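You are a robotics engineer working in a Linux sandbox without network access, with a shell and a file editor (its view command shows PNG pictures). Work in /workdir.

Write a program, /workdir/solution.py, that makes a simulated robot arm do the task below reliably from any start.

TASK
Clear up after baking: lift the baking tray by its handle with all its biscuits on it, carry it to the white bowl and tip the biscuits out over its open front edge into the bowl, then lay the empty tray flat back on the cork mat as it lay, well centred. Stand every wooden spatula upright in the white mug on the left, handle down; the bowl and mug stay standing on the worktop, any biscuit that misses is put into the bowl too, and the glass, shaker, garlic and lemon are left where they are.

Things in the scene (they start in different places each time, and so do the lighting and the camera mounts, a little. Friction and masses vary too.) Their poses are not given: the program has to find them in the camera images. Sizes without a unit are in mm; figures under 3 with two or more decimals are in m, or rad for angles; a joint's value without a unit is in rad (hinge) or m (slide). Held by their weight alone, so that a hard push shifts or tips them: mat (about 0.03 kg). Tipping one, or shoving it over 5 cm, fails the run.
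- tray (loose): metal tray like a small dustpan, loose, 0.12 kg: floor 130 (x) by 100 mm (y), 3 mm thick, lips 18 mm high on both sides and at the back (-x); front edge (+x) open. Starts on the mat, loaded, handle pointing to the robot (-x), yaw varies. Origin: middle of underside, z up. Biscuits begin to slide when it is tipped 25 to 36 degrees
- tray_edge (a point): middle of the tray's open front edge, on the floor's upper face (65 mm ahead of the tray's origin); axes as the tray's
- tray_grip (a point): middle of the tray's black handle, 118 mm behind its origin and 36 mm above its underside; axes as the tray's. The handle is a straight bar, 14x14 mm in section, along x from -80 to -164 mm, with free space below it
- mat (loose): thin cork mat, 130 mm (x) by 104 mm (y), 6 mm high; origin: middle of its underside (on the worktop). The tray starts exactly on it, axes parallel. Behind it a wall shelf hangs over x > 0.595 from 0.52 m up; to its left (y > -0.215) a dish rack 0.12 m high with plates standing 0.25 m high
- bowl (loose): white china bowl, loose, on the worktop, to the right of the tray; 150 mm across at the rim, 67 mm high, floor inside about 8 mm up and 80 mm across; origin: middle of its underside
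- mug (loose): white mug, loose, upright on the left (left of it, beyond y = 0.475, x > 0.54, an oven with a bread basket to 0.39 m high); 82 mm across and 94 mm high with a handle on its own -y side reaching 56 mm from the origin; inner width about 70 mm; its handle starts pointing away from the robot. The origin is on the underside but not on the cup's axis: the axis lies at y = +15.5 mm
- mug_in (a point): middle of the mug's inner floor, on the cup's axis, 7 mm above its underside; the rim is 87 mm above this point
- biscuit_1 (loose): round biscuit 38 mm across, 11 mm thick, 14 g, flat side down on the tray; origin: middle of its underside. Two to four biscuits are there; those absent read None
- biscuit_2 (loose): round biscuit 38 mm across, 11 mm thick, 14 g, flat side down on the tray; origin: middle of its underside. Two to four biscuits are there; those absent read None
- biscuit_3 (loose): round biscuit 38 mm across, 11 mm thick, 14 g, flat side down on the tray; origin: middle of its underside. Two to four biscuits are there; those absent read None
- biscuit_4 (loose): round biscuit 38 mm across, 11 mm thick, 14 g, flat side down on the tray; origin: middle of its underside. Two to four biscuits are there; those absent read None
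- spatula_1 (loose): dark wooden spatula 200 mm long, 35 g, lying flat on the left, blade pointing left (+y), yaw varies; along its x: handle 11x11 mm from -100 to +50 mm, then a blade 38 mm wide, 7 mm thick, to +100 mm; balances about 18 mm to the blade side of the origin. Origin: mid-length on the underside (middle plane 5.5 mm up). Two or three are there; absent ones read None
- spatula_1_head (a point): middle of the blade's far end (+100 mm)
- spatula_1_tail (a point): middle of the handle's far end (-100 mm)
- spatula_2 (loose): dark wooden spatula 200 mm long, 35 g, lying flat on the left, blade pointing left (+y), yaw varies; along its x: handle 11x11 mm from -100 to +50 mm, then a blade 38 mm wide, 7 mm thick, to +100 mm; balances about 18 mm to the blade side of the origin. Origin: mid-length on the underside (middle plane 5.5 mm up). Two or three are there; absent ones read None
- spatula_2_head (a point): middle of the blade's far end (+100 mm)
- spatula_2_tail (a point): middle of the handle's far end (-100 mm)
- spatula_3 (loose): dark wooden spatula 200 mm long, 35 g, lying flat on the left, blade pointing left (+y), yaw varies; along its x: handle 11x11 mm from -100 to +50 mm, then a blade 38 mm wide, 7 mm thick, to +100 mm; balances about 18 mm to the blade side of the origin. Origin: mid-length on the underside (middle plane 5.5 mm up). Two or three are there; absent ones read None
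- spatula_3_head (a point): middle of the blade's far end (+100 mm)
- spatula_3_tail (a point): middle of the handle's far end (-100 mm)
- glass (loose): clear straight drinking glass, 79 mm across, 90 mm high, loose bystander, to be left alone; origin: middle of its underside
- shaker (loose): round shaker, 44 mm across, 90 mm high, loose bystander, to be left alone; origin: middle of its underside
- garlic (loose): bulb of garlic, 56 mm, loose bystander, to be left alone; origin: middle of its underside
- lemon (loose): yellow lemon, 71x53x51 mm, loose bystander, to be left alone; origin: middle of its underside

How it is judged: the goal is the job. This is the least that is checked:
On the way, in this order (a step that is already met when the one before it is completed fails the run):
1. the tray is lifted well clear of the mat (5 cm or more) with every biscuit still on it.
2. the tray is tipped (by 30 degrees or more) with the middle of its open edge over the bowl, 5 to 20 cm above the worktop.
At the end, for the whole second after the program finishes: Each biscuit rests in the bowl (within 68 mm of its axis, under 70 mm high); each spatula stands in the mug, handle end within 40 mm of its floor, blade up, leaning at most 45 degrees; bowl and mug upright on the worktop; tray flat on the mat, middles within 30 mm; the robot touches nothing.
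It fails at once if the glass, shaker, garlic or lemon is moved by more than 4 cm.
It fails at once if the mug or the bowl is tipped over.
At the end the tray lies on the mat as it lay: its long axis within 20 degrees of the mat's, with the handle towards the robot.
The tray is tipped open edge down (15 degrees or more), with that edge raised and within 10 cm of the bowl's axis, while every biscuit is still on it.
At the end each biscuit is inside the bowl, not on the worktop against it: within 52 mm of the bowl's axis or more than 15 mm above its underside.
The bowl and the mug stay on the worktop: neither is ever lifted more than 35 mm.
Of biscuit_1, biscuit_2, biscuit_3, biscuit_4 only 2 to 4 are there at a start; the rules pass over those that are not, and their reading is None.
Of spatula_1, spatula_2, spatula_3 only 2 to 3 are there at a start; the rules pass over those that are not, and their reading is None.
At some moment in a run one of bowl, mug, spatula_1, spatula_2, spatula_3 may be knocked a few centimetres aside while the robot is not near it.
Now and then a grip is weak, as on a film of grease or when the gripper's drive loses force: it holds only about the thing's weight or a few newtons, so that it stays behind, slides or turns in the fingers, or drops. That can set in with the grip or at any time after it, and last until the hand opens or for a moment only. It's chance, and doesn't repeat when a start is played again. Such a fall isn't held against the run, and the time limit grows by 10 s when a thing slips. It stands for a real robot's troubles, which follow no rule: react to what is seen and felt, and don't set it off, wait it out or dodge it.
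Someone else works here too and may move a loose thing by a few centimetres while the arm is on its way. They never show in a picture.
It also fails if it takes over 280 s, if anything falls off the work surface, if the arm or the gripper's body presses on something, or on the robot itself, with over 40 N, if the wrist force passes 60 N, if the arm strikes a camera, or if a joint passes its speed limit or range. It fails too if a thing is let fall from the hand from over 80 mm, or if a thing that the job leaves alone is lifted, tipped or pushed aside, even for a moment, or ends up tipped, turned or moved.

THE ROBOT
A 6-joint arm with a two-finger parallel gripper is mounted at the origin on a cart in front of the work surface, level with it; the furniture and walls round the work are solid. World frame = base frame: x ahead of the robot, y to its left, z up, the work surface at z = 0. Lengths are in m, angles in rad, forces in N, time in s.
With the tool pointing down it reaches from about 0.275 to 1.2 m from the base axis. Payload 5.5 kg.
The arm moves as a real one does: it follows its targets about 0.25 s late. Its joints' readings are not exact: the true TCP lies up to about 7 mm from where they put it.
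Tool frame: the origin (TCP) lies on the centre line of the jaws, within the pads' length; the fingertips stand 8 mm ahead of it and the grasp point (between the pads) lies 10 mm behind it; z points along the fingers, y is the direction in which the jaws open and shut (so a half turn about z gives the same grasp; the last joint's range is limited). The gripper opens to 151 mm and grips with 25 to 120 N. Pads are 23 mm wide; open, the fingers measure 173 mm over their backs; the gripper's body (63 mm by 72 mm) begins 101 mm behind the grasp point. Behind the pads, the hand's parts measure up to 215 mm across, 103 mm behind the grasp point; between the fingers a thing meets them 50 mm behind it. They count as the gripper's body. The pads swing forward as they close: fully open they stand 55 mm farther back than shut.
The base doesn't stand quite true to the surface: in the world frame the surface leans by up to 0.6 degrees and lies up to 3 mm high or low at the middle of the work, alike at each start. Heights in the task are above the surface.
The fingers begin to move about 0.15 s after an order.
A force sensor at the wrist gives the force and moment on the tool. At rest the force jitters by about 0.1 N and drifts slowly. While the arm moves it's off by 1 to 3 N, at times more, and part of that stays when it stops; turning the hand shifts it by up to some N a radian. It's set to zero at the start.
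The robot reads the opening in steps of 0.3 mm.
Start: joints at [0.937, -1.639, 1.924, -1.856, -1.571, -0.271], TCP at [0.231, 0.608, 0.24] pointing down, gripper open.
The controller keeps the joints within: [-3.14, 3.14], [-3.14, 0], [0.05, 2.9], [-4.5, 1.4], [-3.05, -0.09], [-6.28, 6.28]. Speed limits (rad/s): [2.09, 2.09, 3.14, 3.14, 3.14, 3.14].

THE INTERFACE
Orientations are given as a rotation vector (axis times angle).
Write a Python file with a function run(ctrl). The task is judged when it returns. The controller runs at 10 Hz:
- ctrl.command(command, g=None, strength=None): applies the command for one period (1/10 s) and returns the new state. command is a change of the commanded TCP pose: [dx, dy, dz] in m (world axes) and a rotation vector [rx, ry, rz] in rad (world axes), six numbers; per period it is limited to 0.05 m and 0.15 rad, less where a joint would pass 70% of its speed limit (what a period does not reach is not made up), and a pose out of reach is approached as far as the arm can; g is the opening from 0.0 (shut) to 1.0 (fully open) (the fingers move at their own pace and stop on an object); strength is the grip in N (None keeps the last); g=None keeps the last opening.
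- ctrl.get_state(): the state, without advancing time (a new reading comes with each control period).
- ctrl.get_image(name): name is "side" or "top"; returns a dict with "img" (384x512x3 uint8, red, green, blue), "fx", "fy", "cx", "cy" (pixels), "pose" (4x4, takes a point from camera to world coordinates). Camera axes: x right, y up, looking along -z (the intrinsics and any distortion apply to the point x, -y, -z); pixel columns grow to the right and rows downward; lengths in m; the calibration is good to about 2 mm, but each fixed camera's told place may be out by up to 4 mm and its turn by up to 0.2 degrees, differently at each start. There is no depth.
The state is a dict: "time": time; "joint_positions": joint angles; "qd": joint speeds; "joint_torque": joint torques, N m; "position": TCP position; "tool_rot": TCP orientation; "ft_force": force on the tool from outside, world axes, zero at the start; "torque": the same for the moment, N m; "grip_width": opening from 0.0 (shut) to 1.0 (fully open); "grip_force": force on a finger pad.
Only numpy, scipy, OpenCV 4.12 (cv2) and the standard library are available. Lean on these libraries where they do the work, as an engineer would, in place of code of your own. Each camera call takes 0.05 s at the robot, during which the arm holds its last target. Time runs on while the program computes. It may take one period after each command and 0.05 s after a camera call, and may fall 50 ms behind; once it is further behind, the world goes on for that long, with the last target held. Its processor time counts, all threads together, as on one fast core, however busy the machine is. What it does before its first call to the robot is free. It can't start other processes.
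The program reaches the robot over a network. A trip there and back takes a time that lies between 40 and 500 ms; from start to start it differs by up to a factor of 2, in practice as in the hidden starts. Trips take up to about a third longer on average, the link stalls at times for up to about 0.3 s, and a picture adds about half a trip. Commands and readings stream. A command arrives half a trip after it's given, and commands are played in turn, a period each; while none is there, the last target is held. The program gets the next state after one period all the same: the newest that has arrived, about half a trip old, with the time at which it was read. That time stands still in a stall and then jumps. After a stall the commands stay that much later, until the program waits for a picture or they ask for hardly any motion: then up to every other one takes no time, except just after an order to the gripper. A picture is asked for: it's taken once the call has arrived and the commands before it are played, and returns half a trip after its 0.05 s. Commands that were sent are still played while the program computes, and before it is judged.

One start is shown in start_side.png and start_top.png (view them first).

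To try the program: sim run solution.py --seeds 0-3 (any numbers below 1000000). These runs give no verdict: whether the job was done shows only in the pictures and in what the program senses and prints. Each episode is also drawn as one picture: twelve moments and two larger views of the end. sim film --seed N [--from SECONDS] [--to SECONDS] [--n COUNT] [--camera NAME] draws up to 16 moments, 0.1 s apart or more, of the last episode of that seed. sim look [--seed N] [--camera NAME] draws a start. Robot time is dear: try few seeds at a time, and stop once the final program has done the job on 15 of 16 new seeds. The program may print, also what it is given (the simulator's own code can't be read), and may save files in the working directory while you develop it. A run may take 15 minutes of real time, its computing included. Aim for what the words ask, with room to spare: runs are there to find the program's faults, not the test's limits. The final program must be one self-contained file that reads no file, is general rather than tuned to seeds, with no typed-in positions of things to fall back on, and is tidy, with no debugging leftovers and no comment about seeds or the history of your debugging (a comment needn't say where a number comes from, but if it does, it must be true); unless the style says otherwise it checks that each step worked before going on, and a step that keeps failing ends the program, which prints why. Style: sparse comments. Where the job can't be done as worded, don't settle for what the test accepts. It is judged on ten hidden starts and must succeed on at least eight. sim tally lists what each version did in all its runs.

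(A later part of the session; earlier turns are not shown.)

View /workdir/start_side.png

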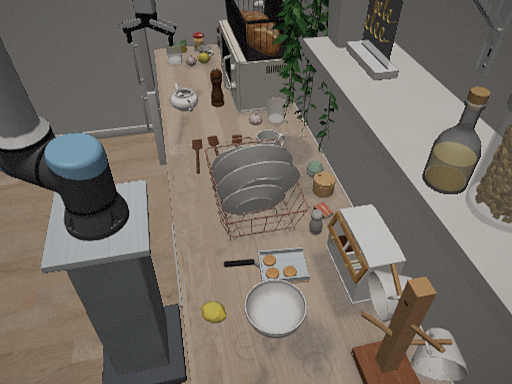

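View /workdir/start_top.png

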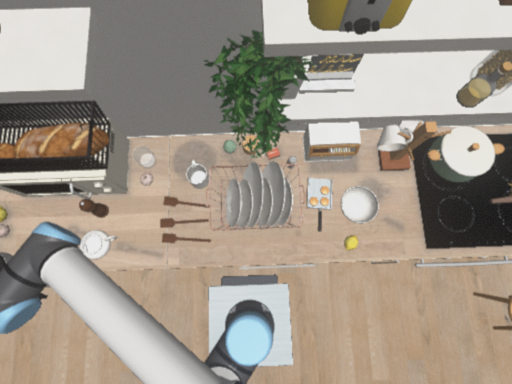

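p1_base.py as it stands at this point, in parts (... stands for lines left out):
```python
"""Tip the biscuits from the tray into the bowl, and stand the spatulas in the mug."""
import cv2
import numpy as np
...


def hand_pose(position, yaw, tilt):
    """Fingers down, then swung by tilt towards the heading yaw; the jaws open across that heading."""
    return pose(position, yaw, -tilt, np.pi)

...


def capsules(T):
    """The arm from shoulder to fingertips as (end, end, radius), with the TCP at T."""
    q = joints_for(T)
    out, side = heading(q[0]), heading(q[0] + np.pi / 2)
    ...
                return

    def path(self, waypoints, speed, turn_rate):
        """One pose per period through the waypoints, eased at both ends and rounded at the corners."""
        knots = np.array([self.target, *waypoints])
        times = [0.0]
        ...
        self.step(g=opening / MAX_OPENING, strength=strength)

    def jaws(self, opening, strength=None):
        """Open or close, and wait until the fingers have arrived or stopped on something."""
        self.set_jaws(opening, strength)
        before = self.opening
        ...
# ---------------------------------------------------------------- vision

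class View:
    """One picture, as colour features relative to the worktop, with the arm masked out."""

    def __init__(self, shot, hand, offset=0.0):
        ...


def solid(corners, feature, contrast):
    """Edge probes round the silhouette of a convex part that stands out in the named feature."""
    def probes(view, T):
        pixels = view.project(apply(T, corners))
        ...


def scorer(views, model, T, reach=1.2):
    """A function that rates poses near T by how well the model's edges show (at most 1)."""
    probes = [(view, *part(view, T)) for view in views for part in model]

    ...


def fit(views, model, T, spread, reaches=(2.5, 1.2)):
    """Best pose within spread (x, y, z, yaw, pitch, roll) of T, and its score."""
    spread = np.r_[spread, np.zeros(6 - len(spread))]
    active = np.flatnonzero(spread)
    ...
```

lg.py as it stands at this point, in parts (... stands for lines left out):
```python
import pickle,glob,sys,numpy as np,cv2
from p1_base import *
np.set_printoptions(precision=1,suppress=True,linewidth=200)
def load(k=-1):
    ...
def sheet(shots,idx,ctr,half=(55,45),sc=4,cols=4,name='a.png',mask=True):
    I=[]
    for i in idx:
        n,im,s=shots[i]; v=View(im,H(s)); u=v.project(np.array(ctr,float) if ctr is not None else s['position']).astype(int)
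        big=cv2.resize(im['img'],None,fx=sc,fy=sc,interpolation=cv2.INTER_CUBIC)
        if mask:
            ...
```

```bash
cd /workdir; cat > solution.py <<'E'
"""Tip the biscuits from the tray into the bowl, and stand the spatulas in the mug."""
import copy
import itertools

import cv2
import numpy as np
from scipy import ndimage, optimize
from scipy.spatial.distance import cdist
from scipy.spatial.transform import Rotation, Slerp

cv2.setNumThreads(1)
X, Y, Z = np.eye(3)
DEG = np.pi / 180
PERIOD = 0.1


class Failure(Exception):
    pass


# ---------------------------------------------------------------- geometry

def pose(position=(0, 0, 0), yaw=0.0, pitch=0.0, roll=0.0):
    T = np.eye(4)
    T[:3, :3] = Rotation.from_euler("ZYX", [yaw, pitch, roll]).as_matrix()
    T[:3, 3] = position
    return T


def hand_pose(position, yaw, tilt):
    """Fingers down, then swung by tilt towards the heading yaw; the jaws open across that heading."""
    return pose(position, yaw, -tilt, np.pi)


def shifted(T, offset):
    T = T.copy()
    T[:3, 3] += offset
    return T


def at_height(T, z):
    return shifted(T, (z - T[2, 3]) * Z)


def apply(T, points):
    origin = T[:3, 3] if T.ndim == 2 else T[:, None, :3, 3]
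    return np.asarray(points) @ np.swapaxes(T[..., :3, :3], -1, -2) + origin


def heading(angle):
    angle = np.asarray(angle, float)
    return np.stack([np.cos(angle), np.sin(angle), 0 * angle], -1)


def yaw_of(T):
    return np.arctan2(T[1, 0], T[0, 0])


def pitch_of(T):
    return -np.arcsin(T[2, 0])


def turn_between(A, B):
    return Rotation.from_matrix(B[:3, :3] @ A[:3, :3].T).as_rotvec()


def angle_between(A, B):
    return np.linalg.norm(turn_between(A, B))


def apart(a, b):
    """Horizontal distance."""
    return np.linalg.norm(np.asarray(a)[..., :2] - np.asarray(b)[..., :2], axis=-1)


def grid(xs, ys, zs):
    return np.stack(np.meshgrid(xs, ys, zs, indexing="ij"), -1).reshape(-1, 3).astype(float)


def ring(radius, z, count=48):
    return radius * heading(np.arange(count) * 2 * np.pi / count) + z * Z


def gap_to_boxes(points, boxes):
    low, high = np.array(boxes).transpose(1, 0, 2)[:, :, None]
    return np.linalg.norm(np.maximum(np.maximum(low - points, points - high), 0), axis=-1).min()


# ---------------------------------------------------------------- arm

SHOULDER, UPPER_ARM, FOREARM, WRIST_SIDE, WRIST_DROP, WRIST_TO_TCP = 0.181, 0.613, 0.571, 0.174, 0.12, 0.391
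JOINT_LOW = np.array([-3.14, -3.14, 0.05, -4.5, -3.05, -6.28])
JOINT_HIGH = np.array([3.14, 0, 2.8, 1.4, -0.09, 6.28])
JOINT_SPEED = np.array([2.09, 2.09, 3.14, 3.14, 3.14, 3.14])
MAX_OPENING = 0.151
KEEP_OUT = [((0.54, 0.475, 0), (1, 1, 0.39)),  # oven
            ((0.595, -1, 0.52), (1, 0.1, 0.7)),  # shelf
            ((0.37, -0.215, 0.09), (0.62, 0.14, 0.12)),  # rim of the dish rack
            ((0.39, -0.18, 0), (0.6, 0.1, 0.25)),  # plates
            ((0.65, -0.48, 0), (0.8, -0.25, 0.15)),  # bread bin
            ((0.27, 0.53, 0), (0.5, 0.68, 0.17)),  # teapot and pepper mill
            ((0.56, 0.37, 0), (0.75, 0.475, 0.09)),  # corner with the garlic and the glass
            ((0.6, -0.24, 0), (0.68, -0.16, 0.09))]  # corner with the shaker


def joints_for(T):
    tool = T[:3, 2]
    wrist = T[:3, 3] - WRIST_TO_TCP * tool
    q1 = np.arctan2(wrist[1], wrist[0]) - np.arcsin(min(1, WRIST_SIDE / np.hypot(*wrist[:2])))
    out, side = heading(q1), heading(q1 + np.pi / 2)
    link = np.cross(tool, side)
    link /= np.linalg.norm(link)
    reach = wrist - WRIST_DROP * link - SHOULDER * Z
    r, h = reach @ out, reach[2]
    q3 = np.arccos(np.clip((r * r + h * h - UPPER_ARM ** 2 - FOREARM ** 2) / (2 * UPPER_ARM * FOREARM), -1, 1))
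    q2 = np.arctan2(-h, r) - np.arctan2(FOREARM * np.sin(q3), UPPER_ARM + FOREARM * np.cos(q3))
    q4 = np.arctan2(-link[2], link @ out) - np.pi / 2 - q2 - q3
    q6 = np.arctan2(T[:3, 0] @ np.cross(tool, link), T[:3, 0] @ link)
    return np.array([q1, q2, q3, q4, -np.arccos(tool @ side), q6])


def capsules(T, opening):
    """The arm from shoulder to fingertips as (end, end, radius), with the TCP at T."""
    q = joints_for(T)
    out, side = heading(q[0]), heading(q[0] + np.pi / 2)
    upper, fore, link = (np.cos(a) * out - np.sin(a) * Z for a in np.cumsum(q[1:4]) + (0, 0, np.pi / 2))
    shoulder = SHOULDER * Z
    elbow = shoulder + UPPER_ARM * upper
    wrist1 = elbow + FOREARM * fore
    tcp, tool = T[:3, 3], T[:3, 2]
    wrist2 = tcp - WRIST_TO_TCP * tool
    parts = [(shoulder + 0.176 * side, elbow + 0.176 * side, 0.06),
             (elbow + 0.03 * side, elbow + 0.19 * side, 0.065),
             (elbow + 0.039 * side, wrist1 + 0.039 * side, 0.047),
             (wrist1 + 0.01 * side, wrist1 + 0.17 * side, 0.047),
             (wrist2 - 0.15 * link, wrist2 + 0.01 * link, 0.047),
             (wrist2 - 0.01 * tool, tcp - 0.14 * tool, 0.047)]
    for jaw in T[:3, 1], -T[:3, 1]:
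        knuckle = tcp - 0.04 * tool + (opening / 2 + 0.016) * jaw
        parts += [(tcp - 0.11 * tool + 0.022 * jaw, knuckle, 0.016),
                  (knuckle, tcp - 0.003 * tool + (opening / 2 + 0.006) * jaw, 0.01)]
    return parts


def clearance(T, opening=0.045):
    """Gap between the arm and the keep-out zones; negative also when a joint is near its limit."""
    q = joints_for(T)
    if np.any(q < JOINT_LOW + 0.05) or np.any(q > JOINT_HIGH - 0.05):
        return -1.0
    return min(gap_to_boxes(np.linspace(a, b, 10), KEEP_OUT) - radius for a, b, radius in capsules(T, opening)[2:])


def hand_gap(T, opening, points):
    """Gap between the hand and the nearest of the points."""
    local = apply(np.linalg.inv(T), np.reshape(points, (-1, 3)))
    local[:, 1] = np.abs(local[:, 1])
    inner = opening / 2
    parts = [((-0.012, inner, -0.04), (0.012, inner + 0.013, 0.008)),
             ((-0.016, 0, -0.12), (0.016, inner + 0.032, -0.04)),
             ((-0.045, 0, -0.39), (0.045, 0.045, -0.11))]
    return gap_to_boxes(local, parts) if len(local) else 1.0


def pad_retreat(opening):
    """How far the pads stand back from where they are when shut."""
    return 0.06 * opening + 2.0 * opening ** 2


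def tip_depth(tilt):
    """How far the shut fingers reach below the TCP."""
    return 0.011 * np.cos(tilt) + 0.0115 * abs(np.sin(tilt))


class Arm:
    def __init__(self, ctrl):
        self.ctrl = ctrl
        self.state = ctrl.get_state()
        self.target = self.measured()

    def measured(self):
        T = pose(self.state["position"])
        T[:3, :3] = Rotation.from_rotvec(np.array(self.state["tool_rot"])).as_matrix()
        return T

    @property
    def opening(self):
        return self.state["grip_width"] * MAX_OPENING

    @property
    def force(self):
        return np.array(self.state["ft_force"])

    @property
    def jaw_moment(self):
        return self.measured()[:3, 1] @ self.state["torque"]

    def step(self, T=None, **grip):
        """One period; returns whether a fresh reading came with it."""
        T = self.target if T is None else T
        stamp = self.state["time"]
        self.state = self.ctrl.command(np.r_[T[:3, 3] - self.target[:3, 3], turn_between(self.target, T)], **grip)
        self.target = T
        return self.state["time"] > stamp

    def wait(self, seconds):
        for _ in range(round(seconds / PERIOD)):
            self.step()

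    def settle(self):
        for _ in range(25):
            self.step()
            T = self.measured()
            if np.linalg.norm(T[:3, 3] - self.target[:3, 3]) < 0.001 and angle_between(T, self.target) < 0.004:
                return True
        # The controller dropped part of a command: carry on from where the arm is.
        self.target = self.measured()
        return False

    def path(self, waypoints, speed, turn_rate):
        """One pose per period through the waypoints, eased at both ends and rounded at the corners."""
        knots = np.array([self.target, *waypoints])
        times = [0.0]
        for A, B in zip(knots, knots[1:]):
            swing = (joints_for(B) - joints_for(A) + np.pi) % (2 * np.pi) - np.pi
            times.append(times[-1] + max(np.linalg.norm(B[:3, 3] - A[:3, 3]) / speed, angle_between(A, B) / turn_rate,
                                         np.max(np.abs(swing) / (0.35 * JOINT_SPEED)), PERIOD))
        t = np.clip(np.arange(-2, times[-1] / PERIOD + 3) * PERIOD, 0, times[-1])
        raw = np.tile(np.eye(4), (len(t), 1, 1))
        raw[:, :3, :3] = Slerp(times, Rotation.from_matrix(knots[:, :3, :3]))(t).as_matrix()
        raw[:, :3, 3] = np.array([np.interp(t, times, p) for p in knots[:, :3, 3].T]).T
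        smooth = ndimage.uniform_filter1d(raw, 5, axis=0, mode="nearest")
        smooth[:, :3, :3] = Rotation.from_matrix(smooth[:, :3, :3]).as_matrix()
        return smooth[1:]

    def move(self, *waypoints, speed=0.3, turn_rate=0.9, limit=15, stop=None):
        """Returns False if the move was cut short, by stop() or by a force over the limit."""
        rest, trail = self.force, [self.target]
        for T in self.path(waypoints, speed, turn_rate):
            self.step(T)
            if np.linalg.norm(self.force - rest) > limit:
                for back in trail[:-9:-2]:
                    self.step(back)
                self.settle()
                return False
            if stop and stop():
                self.settle()
                return False
            trail.append(T)
        return self.settle()

    def travel(self, *waypoints, **options):
        """A move through free space."""
        if not (self.move(*waypoints, **options) or self.move(waypoints[-1], speed=0.05, turn_rate=0.3)):
            raise Failure("the arm's way is blocked")

    def feel(self, direction, travel, speed, threshold):
        """Creep along direction until resisted, and return to where that began. False if nothing was met."""
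        self.wait(0.2)
        start, rest = self.target, self.force
        sent = reached = 0.0
        fresh = True
        for _ in range(round(2 * travel / speed / PERIOD) + 20):
            sent = min(travel, sent + fresh * speed * PERIOD)
            fresh = self.step(shifted(start, direction * sent))
            push = rest - self.force
            if push @ direction > threshold or np.linalg.norm(push) > 3 * threshold:
                self.step(shifted(start, direction * (reached - 0.003)))
                self.wait(0.2)
                self.step(shifted(start, direction * (reached - 0.0003)))
                return True
            reached = (self.state["position"] - start[:3, 3]) @ direction
            if reached > travel - 0.001:
                break
        return False

    def set_jaws(self, opening, strength=None):
        self.step(g=opening / MAX_OPENING, strength=strength)

    def jaws(self, opening, strength=None):
        """Open or close, and wait until the fingers have arrived or stopped on something."""
        self.set_jaws(opening, strength)
        before, still = self.opening, 0
        for k in range(30):
            last = self.opening
            if self.step():
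                still = still + 1 if abs(self.opening - last) < 0.0004 else 0
            if abs(self.opening - opening) < 0.002 or (still >= 2 and (k > 12 or abs(self.opening - before) > 0.002)):
                return

    def holds(self, width):
        return abs(self.opening + 0.003 - width) < 0.0045

    def grip(self, width, strength):
        self.jaws(0, strength)
        return self.holds(width) and self.state["grip_force"] > strength / 2


# ---------------------------------------------------------------- vision

class View:
    """One picture, as colour features relative to the worktop, with the arm masked out."""

    def __init__(self, shot, arm_parts, offset):
        self.T = shifted(np.array(shot["pose"], float), offset)
        self.focal = np.array([shot["fx"], -shot["fy"]])
        self.centre = np.array([shot["cx"], shot["cy"]])
        self.free = np.ones(shot["img"].shape[:2], np.float32)
        for a, b, radius in arm_parts:
            points = np.linspace(a, b, 24)
            sizes = 1.1 * (radius + 0.003) * self.focal[0] / ((self.T[:3, 3] - points) @ self.T[:3, 2])
            for pixel, size in zip(np.rint(self.project(points)).astype(int).tolist(), sizes):
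                cv2.circle(self.free, pixel, round(size), 0, -1)
        worktop = self.project(grid(np.linspace(0.24, 0.36, 12), np.linspace(-0.6, 0.5, 60), [0]))
        worktop = worktop[self.sample(self.free, worktop) > 0.99]
        log = np.log(shot["img"].astype(np.float32) + 4)
        red, green, blue = (c - np.median(self.sample(c, worktop)) for c in cv2.split(log))
        self.light, self.dark = green, -green
        self.cool, self.warm = blue - red, red - blue
        self.green = green - (red + blue) / 2
        self.brown = np.minimum(0.7 * self.dark, 2 * self.warm)

    def project(self, points):
        local = (points - self.T[:3, 3]) @ self.T[:3, :3]
        return self.centre + self.focal * local[..., :2] / -local[..., 2:]

    def seen_on_plane(self, points, z):
        """Where the lines of sight through the points meet the level plane at z."""
        rays = points - self.T[:3, 3]
        return self.T[:3, 3] + rays * (z - self.T[2, 3]) / rays[..., 2:]

    @staticmethod
    def sample(image, pixels):
        return ndimage.map_coordinates(image, [pixels[..., 1], pixels[..., 0]], order=1)

    def at(self, image, points):
        return self.sample(image, self.project(points))

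    def silhouette(self, points, margin=0):
        mask = np.zeros_like(self.free)
        cv2.fillConvexPoly(mask, cv2.convexHull(np.rint(self.project(points)).astype(np.int32)), 1)
        return cv2.dilate(mask, None, iterations=margin)

    def without(self, *things):
        """The view with the silhouettes of these convex things masked out too."""
        view = copy.copy(self)
        for points in things:
            view.free = view.free * (1 - self.silhouette(points, 1))
        return view

    def plan(self, image, region, z):
        """The unmasked image redrawn in 2 mm cells on the level plane at z, and the point of each cell."""
        xs, ys = (np.arange(*span, 0.002) for span in region)
        points = grid(xs, ys, [z]).reshape(len(xs), len(ys), 3)
        pixels = self.project(points).astype(np.float32)
        return cv2.remap(image * self.free, pixels, None, cv2.INTER_LINEAR), points


def solid(corners, feature, contrast):
    """Edge probes round the silhouette of a convex part that stands out in the named feature."""
    def probes(view, T):
        pixels = view.project(apply(T, corners))
        hull = cv2.convexHull(pixels.astype(np.float32), returnPoints=False)[:, 0]
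        points, normals = [], []
        for i, j in zip(hull, np.roll(hull, -1)):
            edge = pixels[j] - pixels[i]
            length = np.linalg.norm(edge)
            count = round(length / 2)
            for k in range(count):
                points.append(corners[i] + (k + 0.5) / count * (corners[j] - corners[i]))
                normals.append(np.array([edge[1], -edge[0]]) / length)
        return np.reshape(points, (-1, 3)), np.reshape(normals, (-1, 2)), getattr(view, feature), contrast
    return probes


def circle(radius, z, feature, contrast):
    """Edge probes round a level circle inside which the named feature is higher."""
    def probes(view, T):
        points = ring(radius, z)
        pixels = view.project(apply(T, points))
        edge = np.roll(pixels, -1, 0) - np.roll(pixels, 1, 0)
        normals = edge[:, ::-1] * (-1, 1) / np.linalg.norm(edge, axis=1, keepdims=True)
        return points, normals, getattr(view, feature), contrast
    return probes


def scorer(views, model, T, reach=1.2):
    """A function that rates poses near T by how well the model's edges show (at most 1)."""
    probes = [(view, *part(view, T)) for view in views for part in model]

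    def score(poses):
        total = seen = count = 0
        for view, points, normals, image, contrast in probes:
            pixels = view.project(apply(poses, points))
            step = view.sample(image, pixels - reach * normals) - view.sample(image, pixels + reach * normals)
            free = view.sample(view.free, pixels)
            total += (np.maximum(np.tanh(step / contrast), -0.2) * free).sum(-1)
            seen += free.sum(-1)
            count += len(points)
        return total / np.maximum(seen, 0.35 * count)
    return score


def fit(views, model, T, spread, reaches=(2.5, 1.2)):
    """Best pose within spread (x, y, z, yaw, pitch, roll) of T, and its score."""
    spread = np.r_[spread, np.zeros(6 - len(spread))]
    active = np.flatnonzero(spread)

    def poses(values):
        change = np.zeros((values.shape[1], 6))
        change[:, active] = values.T
        out = np.tile(T, (len(change), 1, 1))
        out[:, :3, 3] += change[:, :3]
        out[:, :3, :3] = T[:3, :3] @ Rotation.from_euler("ZYX", change[:, 3:]).as_matrix()
        return out

    for reach in reaches:
        score = scorer(views, model, T, reach)
        best = optimize.differential_evolution(
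            lambda values: -score(poses(values)), np.c_[-spread[active], spread[active]], x0=0 * spread[active],
            popsize=8, maxiter=6 * len(active), tol=0.002, polish=False, vectorized=True, updating="deferred", rng=0)
        T = poses(best.x[:, None])[0]
        spread = np.minimum(spread, [0.005, 0.005, 0.005, 0.06, 0.08, 0.08])
    return T, -best.fun


def best_filled(views, poses, parts):
    """The pose that best puts each part's points on its feature; parts are (points, feature, full value)."""
    poses, total = np.array(poses), 0
    for view, (points, feature, full) in itertools.product(views, parts):
        image = cv2.dilate(np.clip(getattr(view, feature) / full, 0, 1), None)
        total += view.at(np.where(view.free > 0.5, image, 0.5), apply(poses, points)).mean(1)
    return poses[np.argmax(total)]


def patches(mask, points, least):
    """The points of each connected patch of at least that many cells."""
    labels, count = ndimage.label(mask)
    return [p for p in (points[labels == k + 1] for k in range(count)) if len(p) >= least]


MAT_HEIGHT = 0.006
MAT_SHAPE = grid((-0.065, 0.065), (-0.052, 0.052), (0, MAT_HEIGHT))
PAN_SHAPE = np.vstack([grid((-0.065, 0.065), (-0.051, 0.051), (0, 0.003)), grid((-0.066, 0.058), (-0.052, 0.052), [0.018])])
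PAN_FLOOR = grid(np.linspace(-0.055, 0.055, 12), np.linspace(-0.042, 0.042, 9), [0.008])
HANDLE_SHAPE = grid((-0.164, -0.08), (-0.007, 0.007), (0.029, 0.043))
HANDLE_SPINE = grid(np.linspace(-0.16, -0.084, 10), [0], [0.036])
BOWL_SHAPE = np.vstack([ring(0.075, 0.067), ring(0.066, 0.035), ring(0.045, 0)])
MUG_SHAPE = np.vstack([ring(0.041, z, 24) for z in (0.01, 0.04, 0.07, 0.094)])
MUG_FLOOR, MUG_RIM = 0.007, 0.094
SPATULA_SPINE = grid(np.linspace(-0.097, 0.097, 33), [0], [0.0055])
SPATULA_SHAPE = np.vstack([SPATULA_SPINE, grid(np.linspace(0.05, 0.1, 8), (-0.015, 0.015), [0.0055])])

MAT = [solid(MAT_SHAPE, "warm", 0.25)]
TRAY = [solid(PAN_SHAPE, "cool", 0.25), solid(HANDLE_SHAPE, "dark", 0.8)]
TRAY_FILL = [(PAN_FLOOR[::2], "cool", 0.3), (HANDLE_SPINE, "dark", 0.8)]
BOWL = [circle(0.0755, 0.066, "cool", 0.2), circle(0.0755, 0.066, "light", 0.3)]
BISCUIT = [solid(np.vstack([ring(0.019, 0, 10), ring(0.019, 0.01, 10)]), "warm", 0.2)]
MUG = [circle(0.0415, 0.093, "light", 0.3), circle(0.035, 0.093, "dark", 0.3), circle(0.0415, 0.093, "cool", 0.2)]
SPATULA = [solid(grid((-0.1, 0.05), (-0.0055, 0.0055), (0, 0.011)), "brown", 0.4),
           solid(grid((0.05, 0.1), (-0.019, 0.019), (0.002, 0.009)), "brown", 0.4)]
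SPATULA_FILL = [(SPATULA_SPINE, "brown", 0.4)]

# Parts of the worktop that are searched.
RIGHT, LEFT = ((0.23, 0.66), (-0.7, -0.17)), ((0.23, 0.78), (0.08, 0.53))
BOWL_ZONE, MUG_ZONE = ((0.32, 0.58), (-0.6, -0.34)), ((0.5, 0.72), (0.13, 0.37))


def find_round(views, model, region, name):
    spots = grid(*(np.arange(*span, 0.006) for span in region), [0])
    poses = np.tile(np.eye(4), (len(spots), 1, 1))
    poses[:, :3, 3] = spots
    best = poses[np.argmax(scorer(views, model, pose(spots.mean(0)), 1.5)(poses))]
    T, score = fit(views, model, best, (0.006, 0.006), reaches=[1.2])
    if score < 0.15:
        raise Failure(f"the {name} cannot be seen")
    return T[:3, 3]


def handle_guesses(top, heights, pitches):
    """Tray poses that put the handle on one of the dark bars in the top view."""
    dark, points = top.plan(top.dark, RIGHT, 0)
    for patch in patches(dark > 0.55, points, 60):
        centre = patch.mean(0)
        axis = np.r_[np.linalg.eigh(np.cov(patch[:, :2].T))[1][:, 1], 0]
        sight = (top.T[:3, 3] - centre) / (top.T[2, 3] - centre[2])
        for sign, pitch in itertools.product((1, -1), pitches):
            along = sign * axis * np.cos(pitch) - sight * np.sin(pitch)
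            T = pose(centre, np.arctan2(along[1], along[0]), pitch) @ pose((0.122, 0, -0.036))
            yield from (shifted(T, z * sight) for z in heights)


def find_tray(views, level=False):
    heights, pitches = ([0.042], [0]) if level else (np.arange(0.006, 0.2, 0.006), np.arange(-40, 71, 5) * DEG)
    guesses = list(handle_guesses(views[0], heights, pitches))
    if not guesses:
        return None, 0
    spread = (0.015, 0.015, 0, 0.12) if level else (0.015, 0.015, 0.015, 0.15, 0.2, 0.4)
    return fit(views, TRAY, best_filled(views, guesses, TRAY_FILL), spread)


def biscuit_cover(view, tray):
    """The points of the tray's floor that are covered by biscuits."""
    points = apply(tray, PAN_FLOOR)
    return points[view.at(view.warm * view.free, points) > 0.15]


def find_strays(views, tray, bowl, mat):
    """Biscuits that lie on the worktop or on the mat."""
    found = []
    for view in views:
        view = view.without(apply(tray, PAN_SHAPE), bowl + BOWL_SHAPE)
        cork = view.silhouette(apply(mat, MAT_SHAPE), 1) * view.free > 0.5
        warm = view.warm - cork * (max(np.median(view.warm[cork]), 0.3) - 0.03 if cork.any() else 0)
        baked = (warm > 0.15) & (view.dark < 0.6) & (np.abs(cv2.blur(view.green, (3, 3)) - 0.05) < 0.09)
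        mask, points = view.plan(baked.astype(np.float32), RIGHT, 0.008)
        depth = ndimage.distance_transform_edt(mask > 0.5)
        for core in patches((depth > 4.5) & (depth == ndimage.maximum_filter(depth, 13)), points, 1):
            T, score = fit([view], BISCUIT, pose(core.mean(0) * (1, 1, 0)), (0.012, 0.012), reaches=[1.5])
            if score > 0.45 and all(apart(T[:3, 3], other) > 0.025 for other in found):
                found.append(T[:3, 3])
    return found


def find_lemon(top):
    green, points = top.plan(top.green, RIGHT, 0.025)
    return points[green > 0.17][::5]


def find_lying(top):
    brown, points = top.plan(top.brown, LEFT, 0.006)
    found = []
    for blade in patches(ndimage.distance_transform_edt(brown > 0.25) > 6, points, 5):
        guesses = [pose(blade.mean(0) * (1, 1, 0), yaw) @ pose((-0.075, 0, 0)) for yaw in np.arange(180) * 2 * DEG]
        T, score = fit([top], SPATULA, best_filled([top], guesses, SPATULA_FILL), (0.01, 0.01, 0, 0.08))
        if score > 0.35:
            found.append(T)
    return found


def lines_in_mug(mug, tails, mouths, lengths):
    """Points at the lengths along each line from a spot on the mug's floor through a spot in its mouth."""
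    tail = np.repeat(tails + MUG_FLOOR * Z, len(mouths), 0)
    axis = np.tile(mouths + MUG_RIM * Z, (len(tails), 1)) - tail
    axis /= np.linalg.norm(axis, axis=1, keepdims=True)
    return mug + tail[:, None] + axis[:, None] * lengths[:, None], axis


def disc(radius, spacing):
    steps = np.arange(-10, 11) * spacing
    points = grid(steps, steps, [0])
    return points[np.linalg.norm(points, axis=1) <= radius]


LENGTHS = np.linspace(0, 0.2, 34)


def find_standing(views, mug, most):
    """Centre lines, tail first, of the spatulas that stand in the mug."""
    mouths = np.vstack([ring(0.03, 0), ring(0.021, 0, 24), ring(0.011, 0, 10)])
    lines, _ = lines_in_mug(mug, disc(0.031, 0.006), mouths, LENGTHS)
    looks = []
    for view in views:
        shown = (lines[..., 2] > MUG_RIM) | (apart(view.seen_on_plane(lines, MUG_RIM), mug) < 0.032)
        pixels = view.project(lines)
        looks.append((view, pixels, shown * view.sample(view.free, pixels), np.clip(view.brown / 0.45, -0.3, 1)))
    found = []
    while len(found) < most:
        scores = [(view.sample(image, pixels) * shown).sum(1) / np.maximum(shown.sum(1), 8)
                  for view, pixels, shown, image in looks]
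        best = np.argmax(sum(scores))
        if sum(scores)[best] < 0.75 or min(score[best] for score in scores) < 0.15:
            break
        found.append(lines[best])
        for view, _, _, image in looks:
            covered = np.maximum(*(view.silhouette(part, 1) for part in standing_parts(lines[best]))) > 0
            image[covered] = np.minimum(image[covered], 0.3)
    return found


def standing_parts(line):
    return line[[0, -1]], (line[[24, -1], None] + ring(0.016, 0, 8)).reshape(-1, 3)


# ---------------------------------------------------------------- the job

class Cell:
    """The arm and the cameras, for the work on one side of the dish rack."""

    def __init__(self, arm):
        self.arm = arm
        self.offsets = np.zeros((2, 3))

    def look(self):
        parts = capsules(self.arm.measured(), self.arm.opening)
        shots = [self.arm.ctrl.get_image(name) for name in ("top", "side")]
        return [View(shot, parts, offset) for shot, offset in zip(shots, self.offsets)]

    def align_cameras(self, side_minus_top, share):
        """Shift both cameras so that they agree here, the top one by that share of the difference."""
        self.offsets = side_minus_top * (np.array(share) - [[0], [1]])

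    def note(self, text):
        print(f"{self.arm.state['time']:5.1f} s: {text}")

    def pick_from_worktop(self, grasp, opening, width, strength):
        """Feel for the worktop below the grasp pose and grip there. Returns the hand pose, or None."""
        arm = self.arm
        swing = (pad_retreat(opening) - pad_retreat(width - 0.003) + 0.002) * -grasp[2, 2]
        touch = shifted(grasp, -swing * Z)
        if not (arm.move(shifted(touch, 0.018 * Z), speed=0.12, limit=8)
                and not arm.feel(-Z, 0.009, 0.006, 2) and arm.feel(-Z, 0.022, 0.0035, 2)):
            self.note("the fingers did not find the worktop where it should be")
            return None
        arm.move(shifted(arm.target, (swing + 0.0005) * Z), limit=60)
        if arm.grip(width, strength):
            return arm.target
        self.note(f"poor grip: {arm.opening * 1000:.0f} mm, {arm.state['grip_force']:.0f} N")
        arm.jaws(opening)
        return None


class Biscuits(Cell):
    GRIP = np.array([-0.11, 0, 0.036])
    EDGE = np.array([0.065, 0, 0])
    OPENING, HANDLE, STRENGTH = 0.05, 0.014, 90
    CARRY_HEIGHT = 0.088
    PARK = hand_pose((0.38, 0.2, 0.33), 0, 0)
    GATE = hand_pose((0.38, -0.3, 0.33), 0, 0)

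    def __init__(self, arm):
        super().__init__(arm)
        top, side = self.look()
        tray, score = find_tray([top], level=True)
        if score < 0.4:
            raise Failure("the tray cannot be seen")
        bowl = find_round([top], BOWL, BOWL_ZONE, "bowl")
        differences = [fit([side], TRAY, tray, (0.016, 0.016, 0, 0.05))[0][:3, 3] - tray[:3, 3],
                       fit([side], BOWL, pose(bowl), (0.016, 0.016))[0][:3, 3] - bowl]
        self.align_cameras(np.mean(differences, 0), (0.5, 0.4, 0))
        self.tray = shifted(tray, self.offsets[0])
        self.mat = at_height(self.tray, 0)
        self.bowl = self.hold = self.lemon = None
        self.untouched = True

    def finish(self):
        for _ in range(12):
            top, side = views = self.look()
            self.locate(views)
            self.lemon = find_lemon(top)
            loaded = len(biscuit_cover(top, self.tray)) > 3
            strays = [] if self.untouched else find_strays(views, self.tray, self.bowl, self.mat)
            served = np.count_nonzero(top.at(top.warm, self.bowl + disc(0.05, 0.005) + 0.02 * Z) > 0.2) > 15
            level = self.tray[2, 2] > np.cos(8 * DEG) and self.tray[2, 3] < 0.02
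            offset = apart(self.tray[:3, 3], self.mat[:3, 3])
            in_place = level and offset < 0.012 and angle_between(self.tray, self.mat) < 7 * DEG
            if in_place and not loaded and not strays:
                if not served:
                    raise Failure("no biscuits can be seen in the bowl")
                self.note(f"biscuits in the bowl, tray on the mat ({offset * 1000:.0f} mm off centre)")
                return
            self.arm.set_jaws(self.OPENING)
            self.arm.travel(self.PARK, self.GATE)
            if strays and level:
                self.fetch_stray(strays, biscuit_cover(top, self.tray), to_bowl=served)
            else:
                self.handle_tray(pour=loaded and level)
            self.arm.travel(at_height(self.arm.target, max(0.2, self.arm.target[2, 3])), self.GATE, self.PARK)
        raise Failure("the biscuits and the tray could not be put in place")

    def locate(self, views):
        """Find the bowl and the tray, which is not in the hand."""
        self.bowl = find_round(views, BOWL, BOWL_ZONE, "bowl")
        unhidden = [views[0], views[1].without(self.bowl + BOWL_SHAPE)]
        tray, score = max(find_tray(unhidden, level=True), fit(unhidden, TRAY, self.tray, (0.005, 0.005, 0, 0.05)),
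                          key=lambda found: found[1])
        if score < 0.6:
            tray, score = max((tray, score + 0.05), find_tray(views), key=lambda found: found[1])
        if score < 0.35:
            raise Failure("the tray cannot be seen")
        self.tray = tray
        self.locate_mat(views)

    def locate_mat(self, views):
        views = [view.without(apply(self.tray, PAN_SHAPE), self.bowl + BOWL_SHAPE) for view in views]
        guesses = [shifted(self.mat, offset) for offset in disc(0.05, 0.005)]
        guess = guesses[np.argmax(scorer(views, MAT, self.mat, 2.5)(np.array(guesses)))]
        mat, score = fit(views, MAT, guess, (0.008, 0.008, 0, 0.2))
        if score > 0.5:
            self.mat = mat

    def locate_held(self, views):
        """Measure how the tray sits in the hand; True if it has not slipped."""
        hand = self.arm.measured()
        expected = hand @ self.hold
        tray, score = fit(views, TRAY, expected, (0.012, 0.012, 0.012, 0, 0.1))
        if score < 0.55:
            guesses = [expected @ pose(self.GRIP, 0, pitch) @ pose(slide * X - self.GRIP)
                       for pitch in np.arange(-30, 76, 3) * DEG for slide in (-0.015, 0, 0.015, 0.03, 0.045)]
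            turned = fit(views, TRAY, best_filled(views, guesses, TRAY_FILL), (0.015, 0.015, 0.015, 0, 0.2))
            tray, score = max((tray, score + 0.04), turned, key=lambda found: found[1])
        slipped = angle_between(tray, expected) > 5 * DEG
        if not slipped:
            tray[:3, :3] = expected[:3, :3]
        self.tray, self.hold = tray, np.linalg.inv(hand) @ tray
        return score > 0.3 and not slipped and self.arm.holds(self.HANDLE)

    def hand_for(self, tray):
        return tray @ np.linalg.inv(self.hold)

    def tray_grasp(self):
        for tilt in np.array([24, 15, 35, 5, 45, -5, 55, -20, -35]) * DEG:
            grasp = self.tray @ hand_pose(self.GRIP, 0, tilt) @ pose(0.01 * Z)
            grasp = at_height(grasp, max(grasp[2, 3], 0.022))
            if (min(clearance(shifted(grasp, z * Z)) for z in (0, 0.09)) > 0.004 and grasp[2, 2] < -0.6
                    and hand_gap(grasp, self.OPENING, np.vstack([self.bowl + BOWL_SHAPE, self.lemon])) > 0.002):
                return grasp
        raise Failure("the tray's handle is out of reach")

    def grasp_tray(self):
        arm = self.arm
        for _ in range(3):
            before, grasp = self.tray, self.tray_grasp()
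            arm.travel(shifted(grasp, 0.06 * Z))
            self.locate(self.look())
            if apart(self.tray[:3, 3], before[:3, 3]) < 0.005 and angle_between(self.tray, before) < 4 * DEG:
                break
        if self.untouched:
            self.mat = at_height(self.tray, 0)
        self.untouched = False
        if not (arm.move(shifted(grasp, 0.035 * Z), speed=0.1, limit=6) and arm.move(grasp, speed=0.025, limit=4)):
            self.note("the fingers met something above the handle")
            return False
        self.hold = np.linalg.inv(grasp) @ before
        if arm.grip(self.HANDLE, self.STRENGTH):
            return True
        self.note(f"poor grip on the tray: {arm.opening * 1000:.0f} mm, {arm.state['grip_force']:.0f} N")
        arm.jaws(self.OPENING)
        return False

    def carry(self, *trays, speed=0.15, turn_rate=0.6, steady=True):
        """Move the tray through the poses; stop if the grip gives or, on a steady move, the load changes."""
        arm, moment = self.arm, self.arm.jaw_moment
        changes = [0.0]

        def trouble():
            changes.append(abs(arm.jaw_moment - moment) * steady)
            return not arm.holds(self.HANDLE) or min(changes[-2:]) > 0.17

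        return arm.move(*map(self.hand_for, trays), speed=speed, turn_rate=turn_rate, limit=10, stop=trouble)

    def handle_tray(self, pour):
        if not self.grasp_tray():
            return
        start = self.tray
        if self.lift_tray() and (not pour or self.pour()) and self.bring_to_mat():
            self.lay_tray(at_height(self.mat, MAT_HEIGHT))
        else:
            self.rescue_tray(start)
        self.arm.jaws(self.OPENING)
        self.arm.travel(shifted(self.arm.target, 0.06 * Z), speed=0.12)

    def lift_tray(self):
        arm = self.arm
        arm.move(shifted(arm.target, 0.03 * Z), speed=0.06, limit=25)
        if not self.locate_held(self.look()):
            return False
        if not self.carry(shifted(self.tray, (self.CARRY_HEIGHT - apply(self.tray, PAN_SHAPE)[:, 2].min()) * Z)):
            return False
        return self.check_carry()

    def check_carry(self):
        views = self.look()
        if not self.locate_held(views):
            return False
        self.bowl = find_round([view.without(apply(self.tray, PAN_SHAPE)) for view in views], BOWL, BOWL_ZONE, "bowl")
        self.locate_mat(views)
        return True

    def pour_pose(self, yaw, degrees):
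        height = np.interp(degrees, (0, 25), (self.CARRY_HEIGHT, 0.078))
        return pose(self.bowl, yaw) @ pose((-0.028, 0, height), 0, degrees * DEG) @ pose(-self.EDGE)

    def pour(self):
        # Swinging the tray round its handle keeps it over the mat and the bowl, away from the lemon.
        yaw = max(np.array([-50, -40, -30, -15, 0]) * DEG, key=lambda yaw: min(
            0.02, *(clearance(self.hand_for(self.pour_pose(yaw, a)), self.HANDLE) for a in (0, 48))))
        for _ in range(3):
            if not (self.carry(self.pour_pose(yaw, 0)) and self.check_carry()):
                return False
            if np.linalg.norm(self.tray[:3, 3] - self.pour_pose(yaw, 0)[:3, 3]) < 0.008:
                break
        for angles, rate in ((10, 20), 0.4), ((25, 30, 35, 40, 46), 0.14):
            if not self.carry(*(self.pour_pose(yaw, a) for a in angles), turn_rate=rate, steady=False):
                return False
        self.arm.wait(0.5)
        self.note("tray tipped")
        if not self.locate_held(self.look()):
            return False
        back = [shifted(self.pour_pose(yaw, a), 0.01 * Z) for a in (35, 20, 0)]
        return self.carry(*back, steady=False) and self.check_carry()

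    def bring_to_mat(self):
        tilted = abs(pitch_of(self.tray)) > 8 * DEG
        return (self.carry(at_height(self.mat, self.CARRY_HEIGHT), steady=not tilted)
                and self.carry(at_height(self.mat, 0.03), speed=0.1) and self.locate_held(self.look()))

    def lay_tray(self, place):
        self.arm.move(self.hand_for(shifted(place, 0.012 * Z)), speed=0.05, limit=6)
        self.arm.feel(-Z, 0.02, 0.008, 2)

    def rescue_tray(self, start):
        """Set down a tray that has slipped: open edge first, then the handle."""
        arm = self.arm
        self.note("the tray has slipped")
        arm.wait(0.4)
        self.locate_held(self.look())
        if not arm.holds(self.HANDLE):
            return
        near_start = apart(arm.target[:3, 3], apply(start, self.GRIP)) < 0.03 and abs(pitch_of(start)) < 8 * DEG
        if near_start and abs(yaw_of(self.tray) - yaw_of(start)) < 10 * DEG:
            place = start
        else:
            place = at_height(self.mat, MAT_HEIGHT)
            over = hand_pose(apply(place, self.GRIP + 0.07 * X), yaw_of(place), 24 * DEG)
            arm.move(at_height(arm.target, 0.26), at_height(over, 0.26), speed=0.1, turn_rate=0.5,
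                     stop=lambda: not arm.holds(self.HANDLE))
            arm.wait(0.5)
            self.locate_held(self.look())
            if not arm.holds(self.HANDLE):
                return
        hand = arm.target
        pinch = apply(np.linalg.inv(self.tray), apply(hand, -0.01 * Z))
        arc = [shifted(hand, apply(place @ pose(self.EDGE, 0, pitch), pinch - self.EDGE) - apply(hand, -0.01 * Z))
               for pitch in np.linspace(max(pitch_of(self.tray), 0), 0, 8)]
        arm.set_jaws(0, 25)
        arm.move(at_height(arc[0], max(hand[2, 3], arc[0][2, 3])), shifted(arc[0], 0.004 * Z), speed=0.08, limit=10)
        arm.move(*(shifted(T, 0.004 * Z) for T in arc), speed=0.04, limit=18)

    def fetch_stray(self, strays, cover, to_bowl):
        """Put a biscuit into the bowl, or back on the tray if the tray has yet to be tipped."""
        arm, opening = self.arm, 0.06
        fixed = [self.bowl + BOWL_SHAPE, self.lemon, apply(self.tray, PAN_FLOOR * 1.2), apply(self.tray, HANDLE_SPINE)]
        options = []
        for k, stray in enumerate(strays):
            others = np.vstack(fixed + [other + ring(0.019, 0.008, 12) for other in strays[:k] + strays[k + 1:]])
            for yaw, tilt in itertools.product(np.arange(-90, 90, 15) * DEG, np.array([0, 15, -15, 30, -30]) * DEG):
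                grasp = hand_pose(stray + tip_depth(tilt) * Z, yaw, tilt)
                merit = min(hand_gap(grasp, opening, others), clearance(grasp, opening), 0.012)
                options.append((merit - 0.003 * abs(tilt) - 0.0005 * abs(yaw), grasp))
        merit, grasp = max(options, key=lambda option: option[0])
        if merit < -0.002:
            raise Failure("a stray biscuit is out of reach")
        self.note("fetching a stray biscuit")
        on_mat = gap_to_boxes(apply(np.linalg.inv(self.mat), grasp[:3, 3] * (1, 1, 0)), [MAT_SHAPE[[0, -1]]]) < 0.015
        grasp = shifted(grasp, on_mat * MAT_HEIGHT * Z)
        approach = grasp @ pose(-0.12 * Z)
        arm.set_jaws(opening)
        arm.travel(at_height(approach, 0.2), approach, grasp @ pose(-0.03 * Z))
        if self.pick_from_worktop(grasp, opening, 0.038, 25) is None:
            arm.travel(approach)
            return
        if to_bowl:
            drop = self.bowl + 0.07 * Z
        else:
            spots = apply(self.tray, grid(np.linspace(-0.038, 0.025, 8), np.linspace(-0.026, 0.026, 3), [0.032]))
            drop = spots[np.argmax(cdist(spots, cover).min(1))] if len(cover) else spots[0]
        release = hand_pose(drop, 0, 12 * DEG) @ np.linalg.inv(hand_pose((0, 0, 0), 0, 0)) @ hand_pose((0, 0, 0), 0, 0)
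        arm.move(grasp @ pose(-0.03 * Z), approach, at_height(release, 0.13), release, speed=0.15,
                 stop=lambda: not arm.holds(0.038))
        arm.jaws(0.048)


class Spatulas(Cell):
    HANDLE, STRENGTH = 0.011, 30
    TAIL = np.array([-0.1, 0, 0.0055])
    HOVER = MUG_RIM + 0.022

    def __init__(self, arm):
        super().__init__(arm)
        self.home = arm.target
        top, side = self.look()
        self.mug = find_round([top], MUG, MUG_ZONE, "mug")
        self.align_cameras(fit([side], MUG, pose(self.mug), (0.016, 0.022))[0][:3, 3] - self.mug, (0.5, 0.15, 0))
        self.count = len(find_lying(top))
        if not self.count:
            raise Failure("no spatula can be seen")
        self.standing, self.hold = [], None

    def finish(self):
        arm, setbacks, placed = self.arm, 0, 0
        while setbacks < 7:
            arm.travel(self.home)
            views = self.look()
            lying = self.locate(views)
            if not lying:
                if len(self.standing) < self.count:
                    raise Failure(f"only {len(self.standing)} of {self.count} spatulas can be seen in the mug")
                self.note(f"{self.count} spatulas stand in the mug")
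                return
            placed += 1
            setbacks = placed - len(self.standing) - 1
            self.move_one(lying, views, setbacks)
        raise Failure("the spatulas could not be stood in the mug")

    def locate(self, views):
        self.mug = find_round(views, MUG, MUG_ZONE, "mug")
        standing = find_standing(views, self.mug, self.count)
        lying = find_lying(views[0].without(*(part for line in standing for part in standing_parts(line))))
        self.standing = standing[:max(self.count - len(lying), 0)]
        return lying

    def clear_of_rack(self, grasp, spatula):
        """The hand, lifted a little and drawn out from under the rack's rim."""
        ends = apply(spatula, SPATULA_SPINE[[0, -1]])
        return shifted(grasp, (min(0, 0.46 - grasp[0, 3]), max(0, 0.185 - ends[:, 1].min()), 0.07))

    def plan_grasp(self, lying, setbacks):
        options = []
        for k, spatula in enumerate(lying):
            others = [apply(other, SPATULA_SHAPE) for other in lying[:k] + lying[k + 1:]]
            others = np.vstack(others + self.standing + [self.mug + MUG_SHAPE])
            for along in 0.02, 0, -0.025:
                grasps = [spatula @ hand_pose((along, 0, tip_depth(tilt)), 0, -tilt) for tilt in np.arange(30, -1, -6) * DEG]
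                reachable = (g for g in grasps if min(clearance(g), clearance(self.clear_of_rack(g, spatula))) > 0.015)
                grasp = next(reachable, None)
                if grasp is None:
                    continue
                for opening, aside in (0.042, 0), (0.032, 0), (0.036, 0.006), (0.036, -0.006), (0.022, 0):
                    moved = grasp @ pose(aside * Y)
                    margin = min(hand_gap(moved, opening, others) - 0.0055, opening / 2 - 0.004 - abs(aside), 0.014)
                    # Farthest first; after a setback, another spatula or spot gets its turn.
                    bonus = 0.01 * spatula[0, 3] + 0.1 * along + 0.003 * np.sin(setbacks * (2 + k + 50 * along))
                    options.append((margin + bonus, spatula, moved, opening, aside))
        if not options:
            raise Failure("no spatula is within reach")
        return max(options, key=lambda option: option[0])[1:]

    @staticmethod
    def has_moved(spatula, before, now):
        points = apply(spatula, grid(np.linspace(-0.095, 0.095, 39), [0], [0.0055]))
        gone = 0
        for old, new in zip(before, now):
            shown = (old.at(old.brown * old.free, points) > 0.3) & (new.at(new.free, points) > 0.99)
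            gone += np.count_nonzero(new.at(new.brown, points)[shown] < 0.08)
        return gone >= 3

    def move_one(self, lying, views, setbacks):
        arm = self.arm
        spatula, grasp, opening, aside = self.plan_grasp(lying, setbacks)
        # The hand turns through its home heading, so that the last joint never winds up.
        turned = np.cos(yaw_of(spatula) - 40 * DEG) < -0.2
        via = [hand_pose((0.42, 0.33, 0.26), 60 * DEG, 0)] * bool(turned)
        arm.set_jaws(opening)
        arm.travel(*via, at_height(grasp, 0.23), shifted(grasp, 0.05 * Z))
        if self.has_moved(spatula, views, self.look()):
            self.note("the spatula has been moved")
        elif (gripped := self.pick_from_worktop(grasp, opening, self.HANDLE, self.STRENGTH)) is not None:
            self.hold = np.linalg.inv(shifted(grasp @ pose(-aside * Y), 0.001 * Z)) @ spatula
            clear = self.clear_of_rack(gripped, spatula)
            route = [shifted(gripped, 0.035 * Z), clear, at_height(clear, 0.2), *via]
            if self.stand_in_mug(route):
                arm.jaws(0.04)
                arm.wait(0.3)
                arm.travel(arm.target @ pose(-0.07 * Z), speed=0.12)
            else:
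                self.put_back(route, gripped)
                arm.jaws(opening)
        arm.travel(at_height(arm.target, max(0.24, arm.target[2, 3])), *via)

    def plan_insertion(self, avoid):
        """The spatula's pose with its tail on the mug's floor, leaning away from the hand."""
        lengths = np.linspace(0, 0.27, 28)
        lines, axes = lines_in_mug(self.mug, disc(0.025, 0.004), disc(0.025, 0.004), lengths)
        forward, sideways = axes @ heading(-15 * DEG), axes @ heading(75 * DEG)
        keep = (forward > 0.14) & (forward < 0.4) & (np.abs(sideways) < 0.2)
        lines, axes = lines[keep], axes[keep]
        mouths = lines[:, 0] + axes * (MUG_RIM - MUG_FLOOR) / axes[:, 2:]
        gaps = 0.029 - np.maximum(apart(lines[:, 0], self.mug), apart(mouths, self.mug))
        for other in self.standing + avoid:
            widths = np.where(lengths < 0.1, 0.0055, 0.011)[:, None] + np.where(other[:, 2] < 0.14, 0.0055, 0.011)
            between = cdist(lines.reshape(-1, 3), other).reshape(len(lines), len(lengths), -1)
            gaps = np.minimum(gaps, (between - widths).min((1, 2)))
        # Keeping to one side leaves room for the next spatula.
        aside = np.abs(((lines[:, 0] + mouths) / 2 - self.mug) @ heading(75 * DEG))
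        merits = np.minimum(gaps, 0.009) + 0.1 * aside + 0.004 * np.minimum(forward[keep], 0.26)
        options = []
        for k, yaw in itertools.product(np.argsort(-merits)[:60:6], np.array([-25, -12, -38, 5]) * DEG):
            across = np.cross(heading(yaw + np.pi), axes[k])
            across /= np.linalg.norm(across)
            T = np.eye(4)
            T[:3, :3] = np.c_[axes[k], across, np.cross(axes[k], across)]
            T[:3, 3] = lines[k, 0] - T[:3, :3] @ self.TAIL
            hand = T @ np.linalg.inv(self.hold)
            room = min(clearance(hand), hand_gap(hand, 0.03, self.standing) + 0.006, hand[2, 3] - 0.1, 0.015)
            options.append((merits[k] + room - 0.003 * abs(yaw + 25 * DEG), room, T))
        _, room, T = max(options, key=lambda option: option[0])
        return T if room > 0.004 else None

    def hover_pose(self, seat):
        return shifted(seat, seat[:3, 0] * (self.HOVER - MUG_FLOOR) / seat[2, 0])

    def locate_held(self, views):
        hand = self.arm.measured()
        expected = hand @ self.hold
        spatula, score = fit(views, SPATULA, expected, (0.012, 0.012, 0.012, 0.04, 0.12))
        if score < 0.45:
            pinch = apply(np.linalg.inv(expected), hand[:3, 3])
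            guesses = [expected @ pose(pinch, 0, pitch) @ pose(slide * X - pinch)
                       for pitch in np.arange(-90, 91, 3) * DEG for slide in np.arange(-0.06, 0.061, 0.01)]
            turned = fit(views, SPATULA, best_filled(views, guesses, SPATULA_FILL), (0.012, 0.012, 0.012, 0.04, 0.12))
            spatula, score = max((spatula, score + 0.05), turned, key=lambda found: found[1])
        self.hold = np.linalg.inv(hand) @ spatula
        return spatula if score > 0.25 else None

    def stand_in_mug(self, route):
        """Carry the spatula along the route and lower it into the mug; True if it can be let go."""
        arm, avoid = self.arm, []

        def lost():
            return not arm.holds(self.HANDLE)

        seat = self.plan_insertion(avoid)
        for _ in range(7):
            if seat is None or not arm.move(*route, self.hover_pose(seat) @ np.linalg.inv(self.hold), speed=0.2, stop=lost):
                return False
            route = []
            views = self.look()
            spatula = self.locate_held(views)
            if spatula is None:
                return False
            shift = find_round(views, MUG, MUG_ZONE, "mug") - self.mug
            self.mug = self.mug + shift
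            self.standing = [line + shift for line in self.standing]
            avoid = [line + shift for line in avoid]
            seat = shifted(seat, shift)
            hover = self.hover_pose(seat)
            if angle_between(spatula, hover) > 10 * DEG:
                self.note("the spatula has turned in the fingers")
                seat = self.plan_insertion(avoid)
                continue
            if np.linalg.norm(spatula[:3, 3] - hover[:3, 3]) > 0.015:
                continue
            hand = hover @ np.linalg.inv(self.hold)
            arm.move(hand, speed=0.08)
            down = -seat[:3, 0]
            if not arm.feel(down, 0.082, 0.025, 2.5):
                arm.feel(down, 0.042, 0.01, 2)
            tail = apply(arm.target @ self.hold, self.TAIL)
            if tail[2] < 0.04 or lost():
                return True
            self.note(f"the spatula was stopped {tail[2] * 1000:.0f} mm up")
            arm.move(hand, speed=0.08, limit=25)
            avoid.append(np.array([tail]))
            seat = self.plan_insertion(avoid)
        return False

    def put_back(self, route, gripped):
        arm = self.arm
        if not arm.holds(self.HANDLE):
            self.note("the spatula has dropped")
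            return
        self.note("laying the spatula back to grip it anew")
        if arm.target[2, 3] > 0.12:
            arm.move(at_height(arm.target, max(arm.target[2, 3], 0.22)), *route[:1:-1], speed=0.2)
        arm.move(at_height(route[1], 0.14), speed=0.15, limit=8)
        arm.move(route[1], route[0], shifted(gripped, 0.012 * Z), speed=0.04, limit=12)


def run(ctrl):
    arm = Arm(ctrl)
    try:
        biscuits, spatulas = Biscuits(arm), Spatulas(arm)
        biscuits.finish()
        spatulas.finish()
        biscuits.finish()
    except Failure as reason:
        print("Stopped:", reason)
E
python3 - <<'E'
s=open('solution.py').read()
s=s.replace("release = hand_pose(drop, 0, 12 * DEG) @ np.linalg.inv(hand_pose((0, 0, 0), 0, 0)) @ hand_pose((0, 0, 0), 0, 0)","release = hand_pose(drop, 0, 12 * DEG)")
open('solution.py','w').write(s)
s=open('lg.py').read().replace('from p1_base import *','from solution import *').replace("v=View(im,H(s))","v=V(shots[i])")
s+='''
def V(sh,off=0.): return View(sh[1],capsules(H(sh[2]),sh[2]['grip_width']*.151),off)
class Fake:
    def __init__(s,shots): s.sh=shots; s.i=0
    def get_state(s): return s.sh[s.i][2]
    def get_image(s,n): return s.sh[s.i+(n=='side')][1]
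    def goto(s,arm,i): s.i=i; arm.state=s.get_state(); arm.target=arm.measured()
def f(T): return f"({T[0,3]*1e3:.0f},{T[1,3]*1e3:.0f},{T[2,3]*1e3:.0f}|{yaw_of(T)/DEG:.1f},{pitch_of(T)/DEG:.1f})"
import solution as S
_fit=S.fit; VERB=[0]
def vfit(v,m,T,*a,**k):
    r=_fit(v,m,T,*a,**k)
    if VERB[0]: print('     fit',[n for n in('MAT','TRAY','BOWL','BISCUIT','MUG','SPATULA') if getattr(S,n) is m][0],len(v),f(T),'->',f(r[0]),round(r[1],2))
    return r
S.fit=vfit
'''
open('lg.py','w').write(s)
E
cat > t3.py <<'E'
from lg import *
import time
for k in(1,2):
    log,sh=load(k);c=Fake(sh);arm=Arm(c);VERB[0]=0;B=Biscuits(arm);VERB[0]=1
    for i in range(0,24,2):
        c.goto(arm,i);v=B.look();print(i,sh[i][2]['time']);t=time.time()
        if i in(0,2,20,22):
            B.locate(v);print('  cover',len(biscuit_cover(v[0],B.tray)),'strays',find_strays(v,B.tray,B.bowl,B.mat),len(find_lemon(v[0])))
        elif i==4:B.hold=np.linalg.inv(arm.target)@B.tray
        elif i in(8,14,18):print(' ',B.locate_held(v))
        elif i>8: print(' ',B.check_carry())
        print('  cpu',round(time.time()-t,2))
log,sh=load(0);c=Fake(sh);arm=Arm(c);VERB[0]=0;P=Spatulas(arm);VERB[0]=1
v0=P.look();ly=P.locate(v0);t=time.time();sp,g,o,a=P.plan_grasp(ly,0);print(f(sp),f(g),o,a,time.time()-t)
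P.hold=np.linalg.inv(g)@sp;t=time.time();print(f(P.plan_insertion([])),time.time()-t)
for i in(2,14):
  c.goto(arm,i);print([P.has_moved(s,v0,P.look()) for s in ly])
for i in(8,20):
  P.hold=np.linalg.inv(g)@sp;c.goto(arm,i);v=P.look();P.locate_held(v);print(find_round(v,MUG,MUG_ZONE,''))
for i in(12,14):
  c.goto(arm,i);t=time.time();ly=P.locate(P.look());print(time.time()-t,[(l[[0,-1]]-P.mug)*1e3 for l in P.standing],f(P.plan_insertion([])))
E
python3 t3.py
```

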